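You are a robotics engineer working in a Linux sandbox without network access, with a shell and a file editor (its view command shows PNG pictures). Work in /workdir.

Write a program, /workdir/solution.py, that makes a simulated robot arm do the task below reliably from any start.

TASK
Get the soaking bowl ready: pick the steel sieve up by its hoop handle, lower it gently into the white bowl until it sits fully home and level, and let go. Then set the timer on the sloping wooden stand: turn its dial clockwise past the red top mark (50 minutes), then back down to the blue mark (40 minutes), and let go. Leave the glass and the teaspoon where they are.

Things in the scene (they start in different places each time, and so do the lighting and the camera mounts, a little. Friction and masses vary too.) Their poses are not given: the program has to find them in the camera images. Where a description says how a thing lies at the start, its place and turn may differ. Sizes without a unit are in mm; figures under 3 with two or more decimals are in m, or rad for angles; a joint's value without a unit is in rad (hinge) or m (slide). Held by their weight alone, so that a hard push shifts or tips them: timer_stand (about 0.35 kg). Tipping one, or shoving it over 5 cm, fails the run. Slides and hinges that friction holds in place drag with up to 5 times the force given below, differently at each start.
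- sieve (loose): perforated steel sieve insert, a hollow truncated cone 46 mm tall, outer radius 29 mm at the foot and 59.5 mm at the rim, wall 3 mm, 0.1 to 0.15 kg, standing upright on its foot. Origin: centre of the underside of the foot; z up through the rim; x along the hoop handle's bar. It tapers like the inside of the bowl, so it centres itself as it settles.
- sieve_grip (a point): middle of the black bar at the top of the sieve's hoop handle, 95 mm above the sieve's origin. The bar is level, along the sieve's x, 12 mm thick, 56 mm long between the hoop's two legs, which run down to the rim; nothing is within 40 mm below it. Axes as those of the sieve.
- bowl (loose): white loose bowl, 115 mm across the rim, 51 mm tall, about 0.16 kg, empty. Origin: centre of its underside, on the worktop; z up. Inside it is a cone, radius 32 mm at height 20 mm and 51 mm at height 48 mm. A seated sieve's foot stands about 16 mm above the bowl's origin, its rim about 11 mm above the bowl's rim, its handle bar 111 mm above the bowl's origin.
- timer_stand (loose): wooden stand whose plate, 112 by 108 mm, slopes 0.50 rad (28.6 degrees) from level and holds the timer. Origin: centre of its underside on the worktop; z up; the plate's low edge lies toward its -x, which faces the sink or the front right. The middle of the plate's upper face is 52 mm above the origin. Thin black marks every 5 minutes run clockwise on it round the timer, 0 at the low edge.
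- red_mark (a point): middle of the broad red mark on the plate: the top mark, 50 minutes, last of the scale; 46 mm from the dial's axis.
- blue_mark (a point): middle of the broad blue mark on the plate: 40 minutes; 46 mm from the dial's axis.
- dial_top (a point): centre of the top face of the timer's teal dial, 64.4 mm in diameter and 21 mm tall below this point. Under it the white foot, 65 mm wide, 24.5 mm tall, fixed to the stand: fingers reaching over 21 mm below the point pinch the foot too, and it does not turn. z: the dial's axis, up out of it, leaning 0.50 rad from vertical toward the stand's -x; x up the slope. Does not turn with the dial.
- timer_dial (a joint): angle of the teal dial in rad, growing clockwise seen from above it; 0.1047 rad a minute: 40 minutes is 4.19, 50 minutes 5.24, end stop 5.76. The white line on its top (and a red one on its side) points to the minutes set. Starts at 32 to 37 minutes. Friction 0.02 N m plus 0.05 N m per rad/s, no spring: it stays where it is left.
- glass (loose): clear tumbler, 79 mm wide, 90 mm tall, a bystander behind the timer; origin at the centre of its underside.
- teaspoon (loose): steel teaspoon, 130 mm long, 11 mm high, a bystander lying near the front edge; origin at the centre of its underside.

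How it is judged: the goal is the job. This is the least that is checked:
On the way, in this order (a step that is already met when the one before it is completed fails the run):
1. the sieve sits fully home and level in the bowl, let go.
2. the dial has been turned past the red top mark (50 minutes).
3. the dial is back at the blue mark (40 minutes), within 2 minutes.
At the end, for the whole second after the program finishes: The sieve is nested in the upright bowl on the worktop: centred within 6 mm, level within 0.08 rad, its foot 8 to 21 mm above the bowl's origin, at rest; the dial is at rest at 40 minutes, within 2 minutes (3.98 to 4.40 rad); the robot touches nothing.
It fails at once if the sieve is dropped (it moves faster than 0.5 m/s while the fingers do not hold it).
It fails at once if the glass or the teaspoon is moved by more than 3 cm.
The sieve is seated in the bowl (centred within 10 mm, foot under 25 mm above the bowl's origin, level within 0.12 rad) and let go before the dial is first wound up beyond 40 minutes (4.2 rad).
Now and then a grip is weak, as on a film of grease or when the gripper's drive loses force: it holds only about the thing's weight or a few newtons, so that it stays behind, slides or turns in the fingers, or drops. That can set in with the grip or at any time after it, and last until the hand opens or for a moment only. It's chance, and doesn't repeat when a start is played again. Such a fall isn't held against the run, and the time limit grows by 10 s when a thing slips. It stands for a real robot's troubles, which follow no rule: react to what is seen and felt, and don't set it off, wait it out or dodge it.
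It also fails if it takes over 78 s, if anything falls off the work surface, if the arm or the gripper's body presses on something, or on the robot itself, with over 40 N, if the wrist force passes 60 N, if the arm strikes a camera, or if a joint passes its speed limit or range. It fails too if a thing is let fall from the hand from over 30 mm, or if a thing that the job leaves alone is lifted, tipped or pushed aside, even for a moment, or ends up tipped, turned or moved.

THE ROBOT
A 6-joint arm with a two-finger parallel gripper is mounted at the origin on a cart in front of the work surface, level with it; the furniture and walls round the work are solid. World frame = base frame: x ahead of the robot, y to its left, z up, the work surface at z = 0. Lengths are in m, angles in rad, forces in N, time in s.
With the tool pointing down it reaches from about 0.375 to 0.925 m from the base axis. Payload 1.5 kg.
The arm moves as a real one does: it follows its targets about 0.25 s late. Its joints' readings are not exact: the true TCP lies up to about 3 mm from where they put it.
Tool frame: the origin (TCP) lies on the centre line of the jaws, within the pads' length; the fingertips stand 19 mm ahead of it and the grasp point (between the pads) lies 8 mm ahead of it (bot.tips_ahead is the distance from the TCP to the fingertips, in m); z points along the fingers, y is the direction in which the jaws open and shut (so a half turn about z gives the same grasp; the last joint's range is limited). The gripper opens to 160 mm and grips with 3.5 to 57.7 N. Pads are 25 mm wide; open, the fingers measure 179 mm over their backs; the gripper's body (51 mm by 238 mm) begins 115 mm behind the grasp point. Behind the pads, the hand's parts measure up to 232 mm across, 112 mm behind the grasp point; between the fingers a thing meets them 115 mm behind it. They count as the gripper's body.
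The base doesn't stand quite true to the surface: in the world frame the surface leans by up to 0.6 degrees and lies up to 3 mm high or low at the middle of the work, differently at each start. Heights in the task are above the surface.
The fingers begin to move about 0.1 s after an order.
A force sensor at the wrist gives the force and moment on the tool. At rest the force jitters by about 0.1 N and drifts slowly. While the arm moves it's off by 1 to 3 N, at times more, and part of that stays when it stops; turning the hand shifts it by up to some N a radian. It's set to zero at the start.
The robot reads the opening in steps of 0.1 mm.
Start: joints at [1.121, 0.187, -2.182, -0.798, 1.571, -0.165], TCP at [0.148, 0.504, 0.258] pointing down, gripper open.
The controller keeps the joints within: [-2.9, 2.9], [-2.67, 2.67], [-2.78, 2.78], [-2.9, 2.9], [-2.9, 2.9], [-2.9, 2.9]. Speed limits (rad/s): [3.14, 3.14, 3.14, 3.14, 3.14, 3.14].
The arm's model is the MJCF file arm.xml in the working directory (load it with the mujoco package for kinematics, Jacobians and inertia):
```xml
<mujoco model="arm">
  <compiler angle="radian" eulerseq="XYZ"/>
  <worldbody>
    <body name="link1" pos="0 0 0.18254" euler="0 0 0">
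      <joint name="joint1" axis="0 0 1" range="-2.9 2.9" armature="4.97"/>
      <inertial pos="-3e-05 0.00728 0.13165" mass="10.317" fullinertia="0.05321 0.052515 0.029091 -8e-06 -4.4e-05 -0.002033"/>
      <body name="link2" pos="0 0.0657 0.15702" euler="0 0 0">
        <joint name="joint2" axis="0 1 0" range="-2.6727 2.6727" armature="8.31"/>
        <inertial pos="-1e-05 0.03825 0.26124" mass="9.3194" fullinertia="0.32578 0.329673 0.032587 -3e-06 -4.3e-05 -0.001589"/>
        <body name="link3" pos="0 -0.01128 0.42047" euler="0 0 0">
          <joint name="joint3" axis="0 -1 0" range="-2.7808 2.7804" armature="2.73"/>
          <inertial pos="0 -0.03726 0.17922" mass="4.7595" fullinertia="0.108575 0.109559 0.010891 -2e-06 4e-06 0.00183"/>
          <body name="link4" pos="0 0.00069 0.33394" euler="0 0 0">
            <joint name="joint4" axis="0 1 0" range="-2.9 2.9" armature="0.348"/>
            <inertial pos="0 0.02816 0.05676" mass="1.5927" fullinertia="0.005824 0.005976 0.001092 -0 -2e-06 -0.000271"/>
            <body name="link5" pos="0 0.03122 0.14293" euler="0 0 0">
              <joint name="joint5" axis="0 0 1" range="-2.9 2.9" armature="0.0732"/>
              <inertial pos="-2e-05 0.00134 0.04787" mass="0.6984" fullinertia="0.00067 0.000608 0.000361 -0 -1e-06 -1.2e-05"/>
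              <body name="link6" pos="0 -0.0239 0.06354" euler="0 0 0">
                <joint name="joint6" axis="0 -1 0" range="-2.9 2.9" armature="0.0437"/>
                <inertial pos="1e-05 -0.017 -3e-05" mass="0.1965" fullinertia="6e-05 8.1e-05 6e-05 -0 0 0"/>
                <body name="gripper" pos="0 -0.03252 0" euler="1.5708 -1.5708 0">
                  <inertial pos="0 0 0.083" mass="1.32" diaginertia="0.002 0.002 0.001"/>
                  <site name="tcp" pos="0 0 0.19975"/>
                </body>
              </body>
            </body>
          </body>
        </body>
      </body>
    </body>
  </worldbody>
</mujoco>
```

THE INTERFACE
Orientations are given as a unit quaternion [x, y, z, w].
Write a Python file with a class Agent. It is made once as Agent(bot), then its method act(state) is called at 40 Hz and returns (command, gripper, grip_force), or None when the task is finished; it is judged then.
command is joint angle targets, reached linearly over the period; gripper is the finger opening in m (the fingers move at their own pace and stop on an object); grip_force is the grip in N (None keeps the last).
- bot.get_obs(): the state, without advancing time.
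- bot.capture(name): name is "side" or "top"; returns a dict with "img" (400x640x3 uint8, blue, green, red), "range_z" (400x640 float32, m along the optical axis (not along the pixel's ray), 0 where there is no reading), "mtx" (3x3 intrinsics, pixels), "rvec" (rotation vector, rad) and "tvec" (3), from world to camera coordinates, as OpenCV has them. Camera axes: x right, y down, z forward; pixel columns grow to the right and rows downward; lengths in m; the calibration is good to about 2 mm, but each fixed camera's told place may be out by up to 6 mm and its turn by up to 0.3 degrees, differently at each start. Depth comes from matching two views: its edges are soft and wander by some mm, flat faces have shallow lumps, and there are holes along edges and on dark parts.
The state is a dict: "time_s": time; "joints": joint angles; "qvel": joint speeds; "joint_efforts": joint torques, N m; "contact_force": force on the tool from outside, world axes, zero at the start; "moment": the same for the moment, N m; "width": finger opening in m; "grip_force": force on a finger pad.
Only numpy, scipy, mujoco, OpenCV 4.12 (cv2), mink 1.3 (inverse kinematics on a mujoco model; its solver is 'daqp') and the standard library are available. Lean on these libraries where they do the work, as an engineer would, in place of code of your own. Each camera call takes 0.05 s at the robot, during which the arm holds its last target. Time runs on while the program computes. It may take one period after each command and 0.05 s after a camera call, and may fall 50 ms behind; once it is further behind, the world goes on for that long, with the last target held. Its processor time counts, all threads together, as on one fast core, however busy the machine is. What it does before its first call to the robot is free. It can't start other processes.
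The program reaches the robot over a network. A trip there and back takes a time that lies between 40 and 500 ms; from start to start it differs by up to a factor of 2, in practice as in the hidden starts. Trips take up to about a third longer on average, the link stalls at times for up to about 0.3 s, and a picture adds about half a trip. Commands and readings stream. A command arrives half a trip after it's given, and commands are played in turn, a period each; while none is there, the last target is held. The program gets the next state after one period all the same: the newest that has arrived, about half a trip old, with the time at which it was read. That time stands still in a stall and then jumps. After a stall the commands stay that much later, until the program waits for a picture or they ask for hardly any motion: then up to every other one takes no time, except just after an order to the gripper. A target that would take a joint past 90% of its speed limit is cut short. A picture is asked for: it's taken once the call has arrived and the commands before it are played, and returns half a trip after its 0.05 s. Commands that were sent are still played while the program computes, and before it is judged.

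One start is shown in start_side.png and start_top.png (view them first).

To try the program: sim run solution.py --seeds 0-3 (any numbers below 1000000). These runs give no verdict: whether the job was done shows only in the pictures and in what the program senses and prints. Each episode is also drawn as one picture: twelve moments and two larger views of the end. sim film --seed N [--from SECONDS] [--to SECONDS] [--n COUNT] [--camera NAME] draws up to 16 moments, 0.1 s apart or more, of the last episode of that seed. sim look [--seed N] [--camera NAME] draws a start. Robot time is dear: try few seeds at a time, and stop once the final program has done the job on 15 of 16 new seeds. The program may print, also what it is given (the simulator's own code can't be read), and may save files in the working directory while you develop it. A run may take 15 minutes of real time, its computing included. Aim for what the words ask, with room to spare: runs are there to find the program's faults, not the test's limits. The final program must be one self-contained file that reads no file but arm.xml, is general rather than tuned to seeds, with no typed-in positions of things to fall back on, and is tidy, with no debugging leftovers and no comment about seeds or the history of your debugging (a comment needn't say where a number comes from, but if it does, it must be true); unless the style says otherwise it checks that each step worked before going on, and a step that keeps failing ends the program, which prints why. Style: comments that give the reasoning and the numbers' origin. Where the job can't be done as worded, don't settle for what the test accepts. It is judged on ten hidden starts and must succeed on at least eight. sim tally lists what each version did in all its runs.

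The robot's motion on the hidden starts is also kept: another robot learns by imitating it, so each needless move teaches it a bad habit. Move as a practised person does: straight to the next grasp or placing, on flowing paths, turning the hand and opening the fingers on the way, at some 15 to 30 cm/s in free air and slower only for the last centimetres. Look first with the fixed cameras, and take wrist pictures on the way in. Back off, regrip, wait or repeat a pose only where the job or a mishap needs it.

View /workdir/start_side.png

View /workdir/start_top.png

```bash
cd /workdir; ls -la; sim --help; sim run --help; sim look --help; sim film --help; nproc; python -V
```

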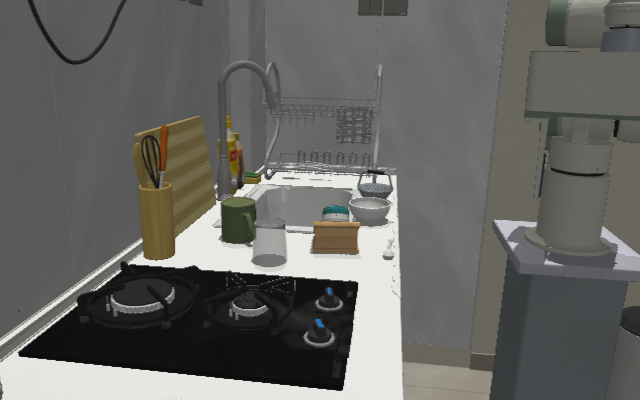

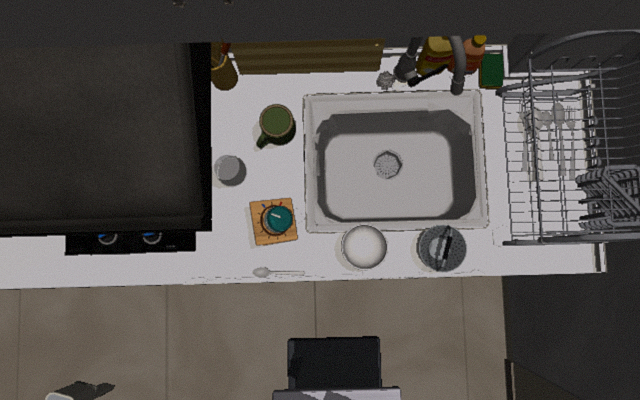

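```text
total 704
drwxr-xr-x  3 agent agent   4096 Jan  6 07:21 .
drwxr-xr-x 23 root  root    4096 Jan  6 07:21 ..
-rw-r--r--  1 agent agent   2090 Jan  1  1970 arm.xml
drwxr-xr-x  2 agent agent   4096 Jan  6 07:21 pics
-rw-r--r--  1 agent agent 253759 Jan  1  1970 start_side.png
-rw-r--r--  1 agent agent 448270 Jan  1  1970 start_top.png
usage: sim [-h] {run,look,film,tally} ...

positional arguments:
  {run,look,film,tally}

options:
  -h, --help            show this help message and exit
usage: sim run [-h] [--seeds SEEDS] [--film] program

positional arguments:
  program

options:
  -h, --help     show this help message and exit
  --seeds SEEDS
  --film
usage: sim look [-h] [--seed SEED] [--camera CAMERA]

options:
  -h, --help       show this help message and exit
  --seed SEED
  --camera CAMERA
usage: sim film [-h] [--seed SEED] [--from START] [--to STOP] [--n N]
                [--camera CAMERA]

options:
  -h, --help       show this help message and exit
  --seed SEED
  --from START
  --to STOP
  --n N
  --camera CAMERA
4
Python 3.13.15
```

```bash
cd /workdir; mkdir -p data; cat > grab.py <<'E'
import numpy as np, pickle, time, os
class Agent:
    def __init__(s,bot):
        s.bot=bot
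        print([a for a in dir(bot) if not a.startswith('_')], bot.tips_ahead)
        o=bot.get_obs(); print(o)
        d={}
        for n in ('top','side'):
            d[n]=bot.capture(n); print(n,bot.get_obs()['time_s'])
        d['top2']=bot.capture('top')
        k=len(os.listdir('/workdir/data'))
        pickle.dump(d,open(f'/workdir/data/g{k}.pkl','wb'))
    def act(s,st):
        print(st['time_s'])
        return None
E
sim run grab.py --seeds 0-7; ls data pics
```

```text
seed 0: ran (2.47 s)
  peaks (forces smoothed over 0.04 s; joint_speed as a share of its limit): {'wrist_N': 0.12, 'joint_speed': 0.0}
  printed:
    ['IKError', 'capture', 'get_obs', 'tips_ahead'] 0.019
    {'time_s': 0.0, 'joints': array([ 1.12078539,  0.18706168, -2.18961041, -0.79188495,  1.57084986,
           -0.16522682]), 'qvel': array([ 5.51694967e-04,  5.41431792e-05, -1.74686940e-03,  1.85325807e-04,
           -1.34901190e-03,  3.96955150e-06]), 'joint_efforts': array([-1.19295179e-01, -3.47172150e+01,  1.95439761e+01, -5.00141556e+00,
           -1.02238970e-02,  4.21020009e-03]), 'contact_force': array([0., 0., 0.]), 'moment': array([-5.02848852e-05, -7.07524400e-04,  4.27988868e-04]), 'grip_force': 0.0, 'width': 0.16000799999999998}
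    top 0.2667
    side 0.675
    1.0417
seed 1: ran (2.29 s)
  peaks (forces smoothed over 0.04 s; joint_speed as a share of its limit): {'wrist_N': 0.43, 'joint_speed': 0.0}
  printed:
    ['IKError', 'capture', 'get_obs', 'tips_ahead'] 0.019
    {'time_s': 0.0, 'joints': array([ 1.12087393,  0.19233579, -2.18951671, -0.79183882,  1.57086865,
           -0.16519248]), 'qvel': array([-0.00052493, -0.00016996,  0.00022836, -0.00138078,  0.00113146,
            0.00129696]), 'joint_efforts': array([-2.76751799e-01, -3.13812824e+01,  1.95420280e+01, -5.09810478e+00,
           -1.41507854e-02,  9.83780538e-03]), 'contact_force': array([0., 0., 0.]), 'moment': array([0.00820061, 0.00546676, 0.00309008]), 'grip_force': 0.0, 'width': 0.16000799999999998}
    top 0.225
    side 0.5583
    0.9083
seed 2: ran (2.4 s)
  peaks (forces smoothed over 0.04 s; joint_speed as a share of its limit): {'wrist_N': 0.12, 'joint_speed': 0.0}
  printed:
    ['IKError', 'capture', 'get_obs', 'tips_ahead'] 0.019
    {'time_s': 0.0, 'joints': array([ 1.12079803,  0.18707428, -2.18960483, -0.7918905 ,  1.57079637,
           -0.16518217]), 'qvel': array([-0.00055188, -0.00010566,  0.00010853,  0.00084881,  0.00097034,
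           -0.00097597]), 'joint_efforts': array([-4.60349158e-02, -3.48284342e+01,  1.95076142e+01, -4.99798654e+00,
           -7.04429925e-03, -7.59216310e-03]), 'contact_force': array([0., 0., 0.]), 'moment': array([-0.00012589,  0.00119137,  0.0008984 ]), 'grip_force': 0.0, 'width': 0.16000799999999998}
    top 0.2833
    side 0.6417
    1.0
seed 3: ran (2.23 s)
  peaks (forces smoothed over 0.04 s; joint_speed as a share of its limit): {'wrist_N': 0.12, 'joint_speed': 0.0}
  printed:
    ['IKError', 'capture', 'get_obs', 'tips_ahead'] 0.019
    {'time_s': 0.0, 'joints': array([ 1.1207083 ,  0.18707222, -2.18961779, -0.79188954,  1.5707838 ,
           -0.16519892]), 'qvel': array([-0.00096753,  0.00105129, -0.0005569 ,  0.00093306, -0.0008382 ,
           -0.00083183]), 'joint_efforts': array([ 2.59704224e-01, -3.48392061e+01,  1.95058239e+01, -4.98806449e+00,
            1.87217378e-02, -1.57376361e-03]), 'contact_force': array([0., 0., 0.]), 'moment': array([-0.00645589,  0.00101117,  0.00492148]), 'grip_force': 0.0, 'width': 0.16000799999999998}
    top 0.225
    side 0.5167
    0.85
seed 4: ran (2.14 s)
  peaks (forces smoothed over 0.04 s; joint_speed as a share of its limit): {'wrist_N': 0.14, 'joint_speed': 0.0}
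  printed:
    ['IKError', 'capture', 'get_obs', 'tips_ahead'] 0.019
    {'time_s': 0.0, 'joints': array([ 1.12085385,  0.18707327, -2.18968898, -0.79186056,  1.57085698,
           -0.16520079]), 'qvel': array([-4.68055085e-04,  1.01809552e-03, -1.00493229e-03,  4.73175718e-04,
           -1.16497455e-03, -5.08112066e-05]), 'joint_efforts': array([-1.97100358e-01, -3.43620222e+01,  1.96959740e+01, -5.01201951e+00,
           -3.02109934e-02, -7.22489644e-03]), 'contact_force': array([0., 0., 0.]), 'moment': array([ 0.00114522, -0.00214195,  0.01002327]), 'grip_force': 0.0, 'width': 0.16000799999999998}
    top 0.2167
    side 0.4667
    0.775
seed 5: ran (2.39 s)
  peaks (forces smoothed over 0.04 s; joint_speed as a share of its limit): {'wrist_N': 0.03, 'joint_speed': 0.0}
  printed:
    ['IKError', 'capture', 'get_obs', 'tips_ahead'] 0.019
    {'time_s': 0.0, 'joints': array([ 1.12080673,  0.18700985, -2.1815783 , -0.79187246,  1.57086581,
           -0.16521695]), 'qvel': array([ 0.00064711,  0.00166906, -0.00058749, -0.00033879,  0.00115273,
            0.00038014]), 'joint_efforts': array([-1.22938592e-01, -3.45316077e+01,  2.14650800e+01, -4.99810602e+00,
           -2.17538563e-02,  3.48406512e-03]), 'contact_force': array([0., 0., 0.]), 'moment': array([-0.00964631, -0.00339271, -0.00082296]), 'grip_force': 0.0, 'width': 0.16000799999999998}
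    top 0.4333
    side 0.725
    1.0083
seed 6: ran (2.34 s)
  peaks (forces smoothed over 0.04 s; joint_speed as a share of its limit): {'wrist_N': 0.12, 'joint_speed': 0.0}
  printed:
    ['IKError', 'capture', 'get_obs', 'tips_ahead'] 0.019
    {'time_s': 0.0, 'joints': array([ 1.12084851,  0.1870576 , -2.18967368, -0.79192285,  1.57088389,
           -0.16518501]), 'qvel': array([-1.11408940e-03,  1.65251317e-03, -5.41185004e-04, -1.65222649e-05,
           -6.61585550e-04,  5.84262039e-04]), 'joint_efforts': array([-2.44124421e-01, -3.44741087e+01,  1.96523185e+01, -4.99746299e+00,
           -1.29320179e-02,  3.22694869e-03]), 'contact_force': array([0., 0., 0.]), 'moment': array([ 0.00119312, -0.00645546,  0.00445128]), 'grip_force': 0.0, 'width': 0.16000799999999998}
    top 0.25
    side 0.6083
    0.95
seed 7: ran (2.09 s)
  peaks (forces smoothed over 0.04 s; joint_speed as a share of its limit): {'wrist_N': 0.44, 'joint_speed': 0.0}
  printed:
    ['IKError', 'capture', 'get_obs', 'tips_ahead'] 0.019
    {'time_s': 0.0, 'joints': array([ 1.12074254,  0.19243228, -2.1894187 , -0.79187531,  1.57081356,
           -0.16521193]), 'qvel': array([-0.00086987, -0.00070067,  0.00203961, -0.00032377,  0.00097366,
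           -0.00023885]), 'joint_efforts': array([ 1.54673905e-01, -3.19479952e+01,  1.92931379e+01, -5.05634639e+00,
           -6.15368077e-03, -1.46901163e-02]), 'contact_force': array([0., 0., 0.]), 'moment': array([ 0.00760727, -0.00265157, -0.00702383]), 'grip_force': 0.0, 'width': 0.16000799999999998}
    top 0.1833
    side 0.45
    0.725
8 run
data:
g0.pkl
g1.pkl
g2.pkl
g3.pkl
g4.pkl
g5.pkl
g6.pkl
g7.pkl

pics:
```

```bash
cd /workdir; cat > v.py <<'E'
import pickle,cv2,numpy as np
np.set_printoptions(precision=4,suppress=True)
T=[];S=[]
for k in range(8):
    d=pickle.load(open(f'data/g{k}.pkl','rb'))
    for n in ('top','side'):
        c=d[n];R=cv2.Rodrigues(np.array(c['rvec'],float))[0]
        if k<3: print(n,c['mtx'].ravel(),-R.T@np.ravel(c['tvec']),R[2])
    T.append(cv2.resize(d['top']['img'][130:300,190:510],None,fx=2.5,fy=2.5,interpolation=cv2.INTER_CUBIC))
    S.append(cv2.resize(d['side']['img'][150:290,230:430],None,fx=2.4,fy=2.4,interpolation=cv2.INTER_CUBIC))
cv2.imwrite('pics/t.png',np.vstack([np.hstack(T[i:i+2]) for i in range(0,8,2)]))
cv2.imwrite('pics/s.png',np.vstack([np.hstack(S[i:i+4]) for i in range(0,8,4)]))
E
python v.py; ls *.png
```

View /workdir/pics/t.png

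View /workdir/pics/s.png

```text
top [543.8933   0.     323.7843   0.     543.8933 200.2394   0.       0.
   1.    ] [0.5089 0.0233 1.3894] [ 0.0594 -0.0071 -0.9982]
side [502.6765   0.     320.8534   0.     502.6765 193.5907   0.       0.
   1.    ] [0.4766 1.2906 0.4478] [ 0.089  -0.9568 -0.2767]
top [543.8933   0.     323.7843   0.     543.8933 200.2394   0.       0.
   1.    ] [0.4978 0.0255 1.3959] [ 0.092   0.004  -0.9957]
side [502.6765   0.     320.8534   0.     502.6765 193.5907   0.       0.
   1.    ] [0.4554 1.2829 0.4341] [ 0.109  -0.9591 -0.2611]
top [543.8933   0.     323.7843   0.     543.8933 200.2394   0.       0.
   1.    ] [0.4849 0.0105 1.4089] [ 0.0852  0.0054 -0.9963]
side [502.6765   0.     320.8534   0.     502.6765 193.5907   0.       0.
   1.    ] [0.4506 1.2816 0.439 ] [ 0.121  -0.9539 -0.2747]
start_side.png
start_top.png
```

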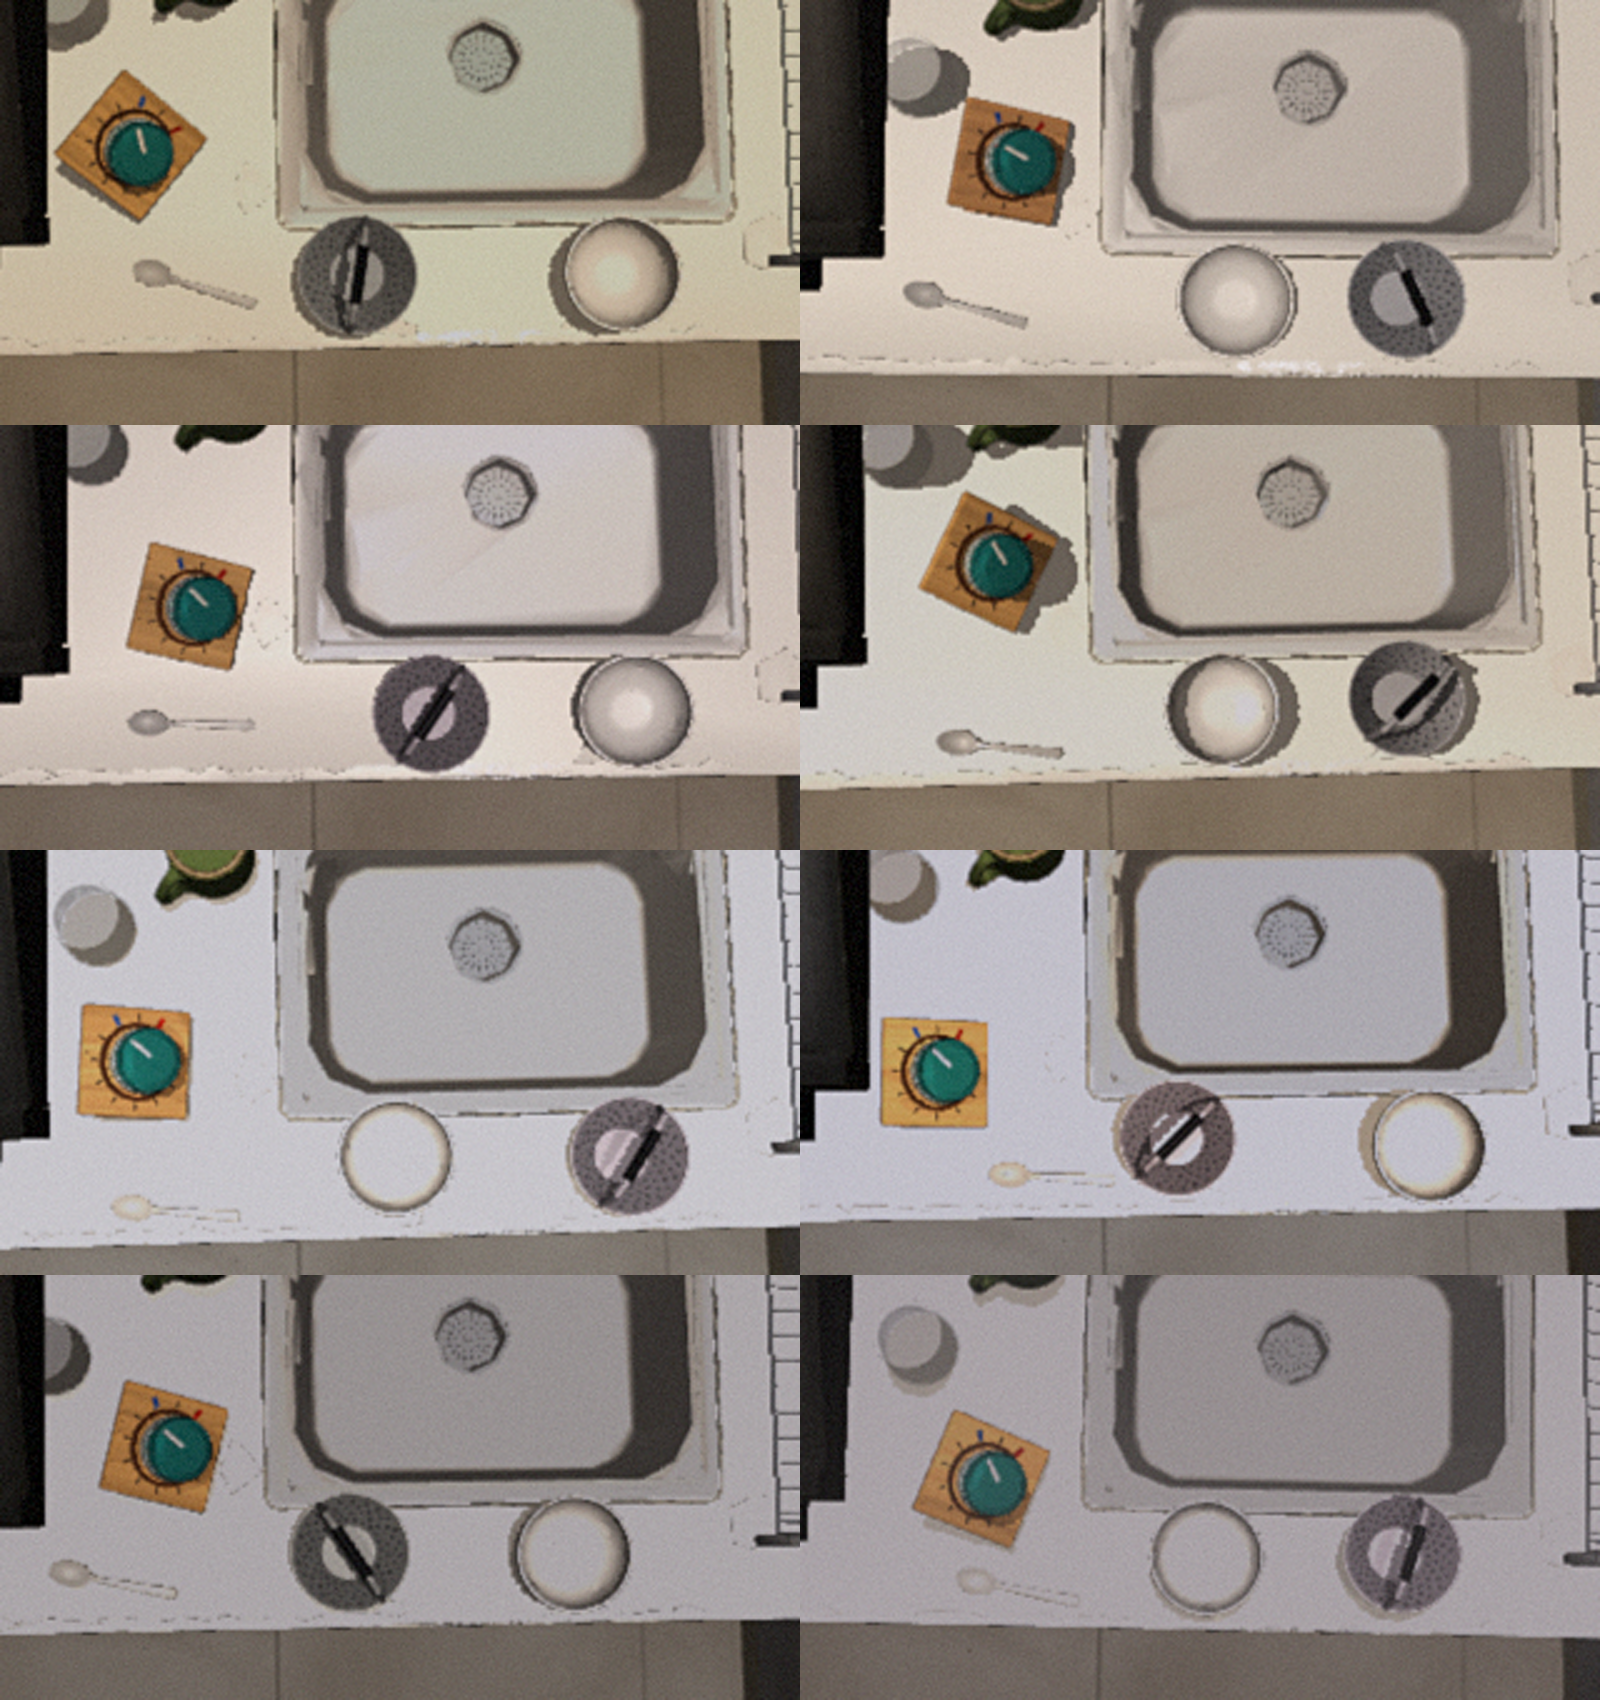

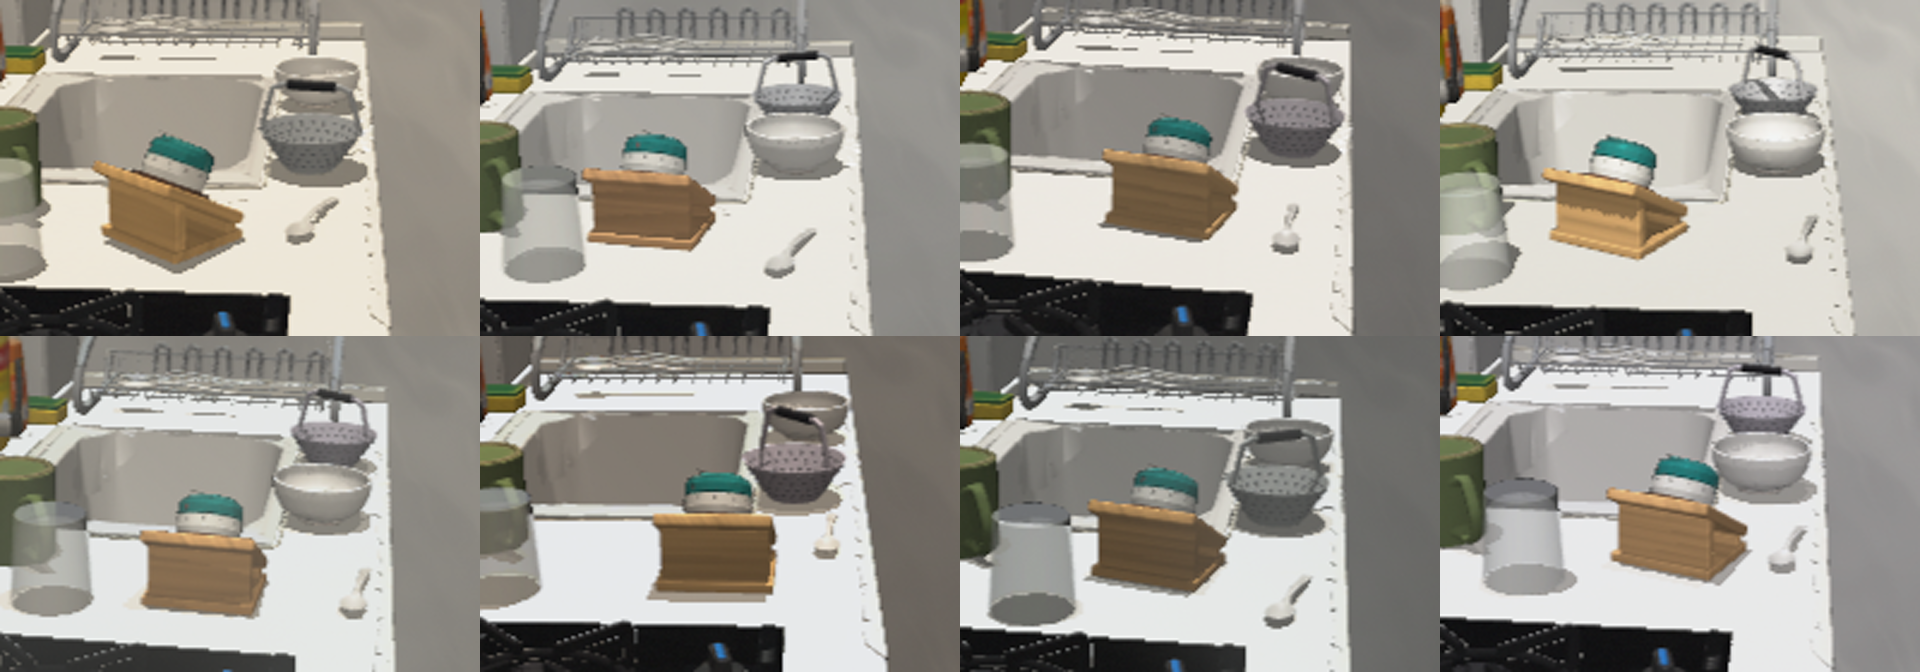

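```bash
cd /workdir; cat > v2.py <<'E'
import pickle,cv2,numpy as np
np.set_printoptions(precision=4,suppress=True,linewidth=200)
def cloud(c):
    R=cv2.Rodrigues(np.array(c['rvec'],float))[0];K=c['mtx'];z=c['range_z']
    v,u=np.mgrid[:400,:640]
    P=np.stack([(u-K[0,2])/K[0,0]*z,(v-K[1,2])/K[1,1]*z,z],-1)
    W=(P-np.ravel(c['tvec']))@R; W[z<=0]=np.nan
    return W
def col(h,a,b):
    im=cv2.applyColorMap(np.uint8(np.clip((np.nan_to_num(h)-a)/(b-a),0,1)*255),cv2.COLORMAP_TURBO);im[np.isnan(h)]=0;return im
if __name__=='__main__':
  T=[]
  for k in range(6):
    d=pickle.load(open(f'data/g{k}.pkl','rb'))
    W=cloud(d['top'])
    T.append(cv2.resize(col(W[130:300,190:510,2],-.01,.12),None,fx=2.5,fy=2.5,interpolation=0))
  cv2.imwrite('pics/t.png',np.vstack([np.hstack(T[i:i+2]) for i in range(0,6,2)]))
  S=cloud(d['side'])
  # height map from both
  H=np.full((500,900),np.nan)
  for C in (W,S):
    p=C.reshape(-1,3);p=p[~np.isnan(p[:,0])];p=p[np.argsort(p[:,2])]
    i=((1.2-p[:,0])/.003).astype(int);j=((1.2-p[:,1])/.003).astype(int);ok=(i>=0)&(i<500)&(j>=0)&(j<900)
    H[i[ok],j[ok]]=np.fmax(H[i[ok],j[ok]],p[ok,2])
  im=col(H,-.05,1.0)
  for x in np.arange(0,1.2,.2):
    for y in np.arange(-1,1.1,.2): cv2.circle(im,(int((1.2-y)/.003),int((1.2-x)/.003)),2,(255,255,255),-1)
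  cv2.imwrite('pics/s.png',np.vstack([cv2.resize(im,(1280,711)),np.hstack([col(W[...,2],-.05,1.0),col(S[...,2],-.05,1)])]))
E
python v2.py
```

View /workdir/pics/t.png

View /workdir/pics/s.png

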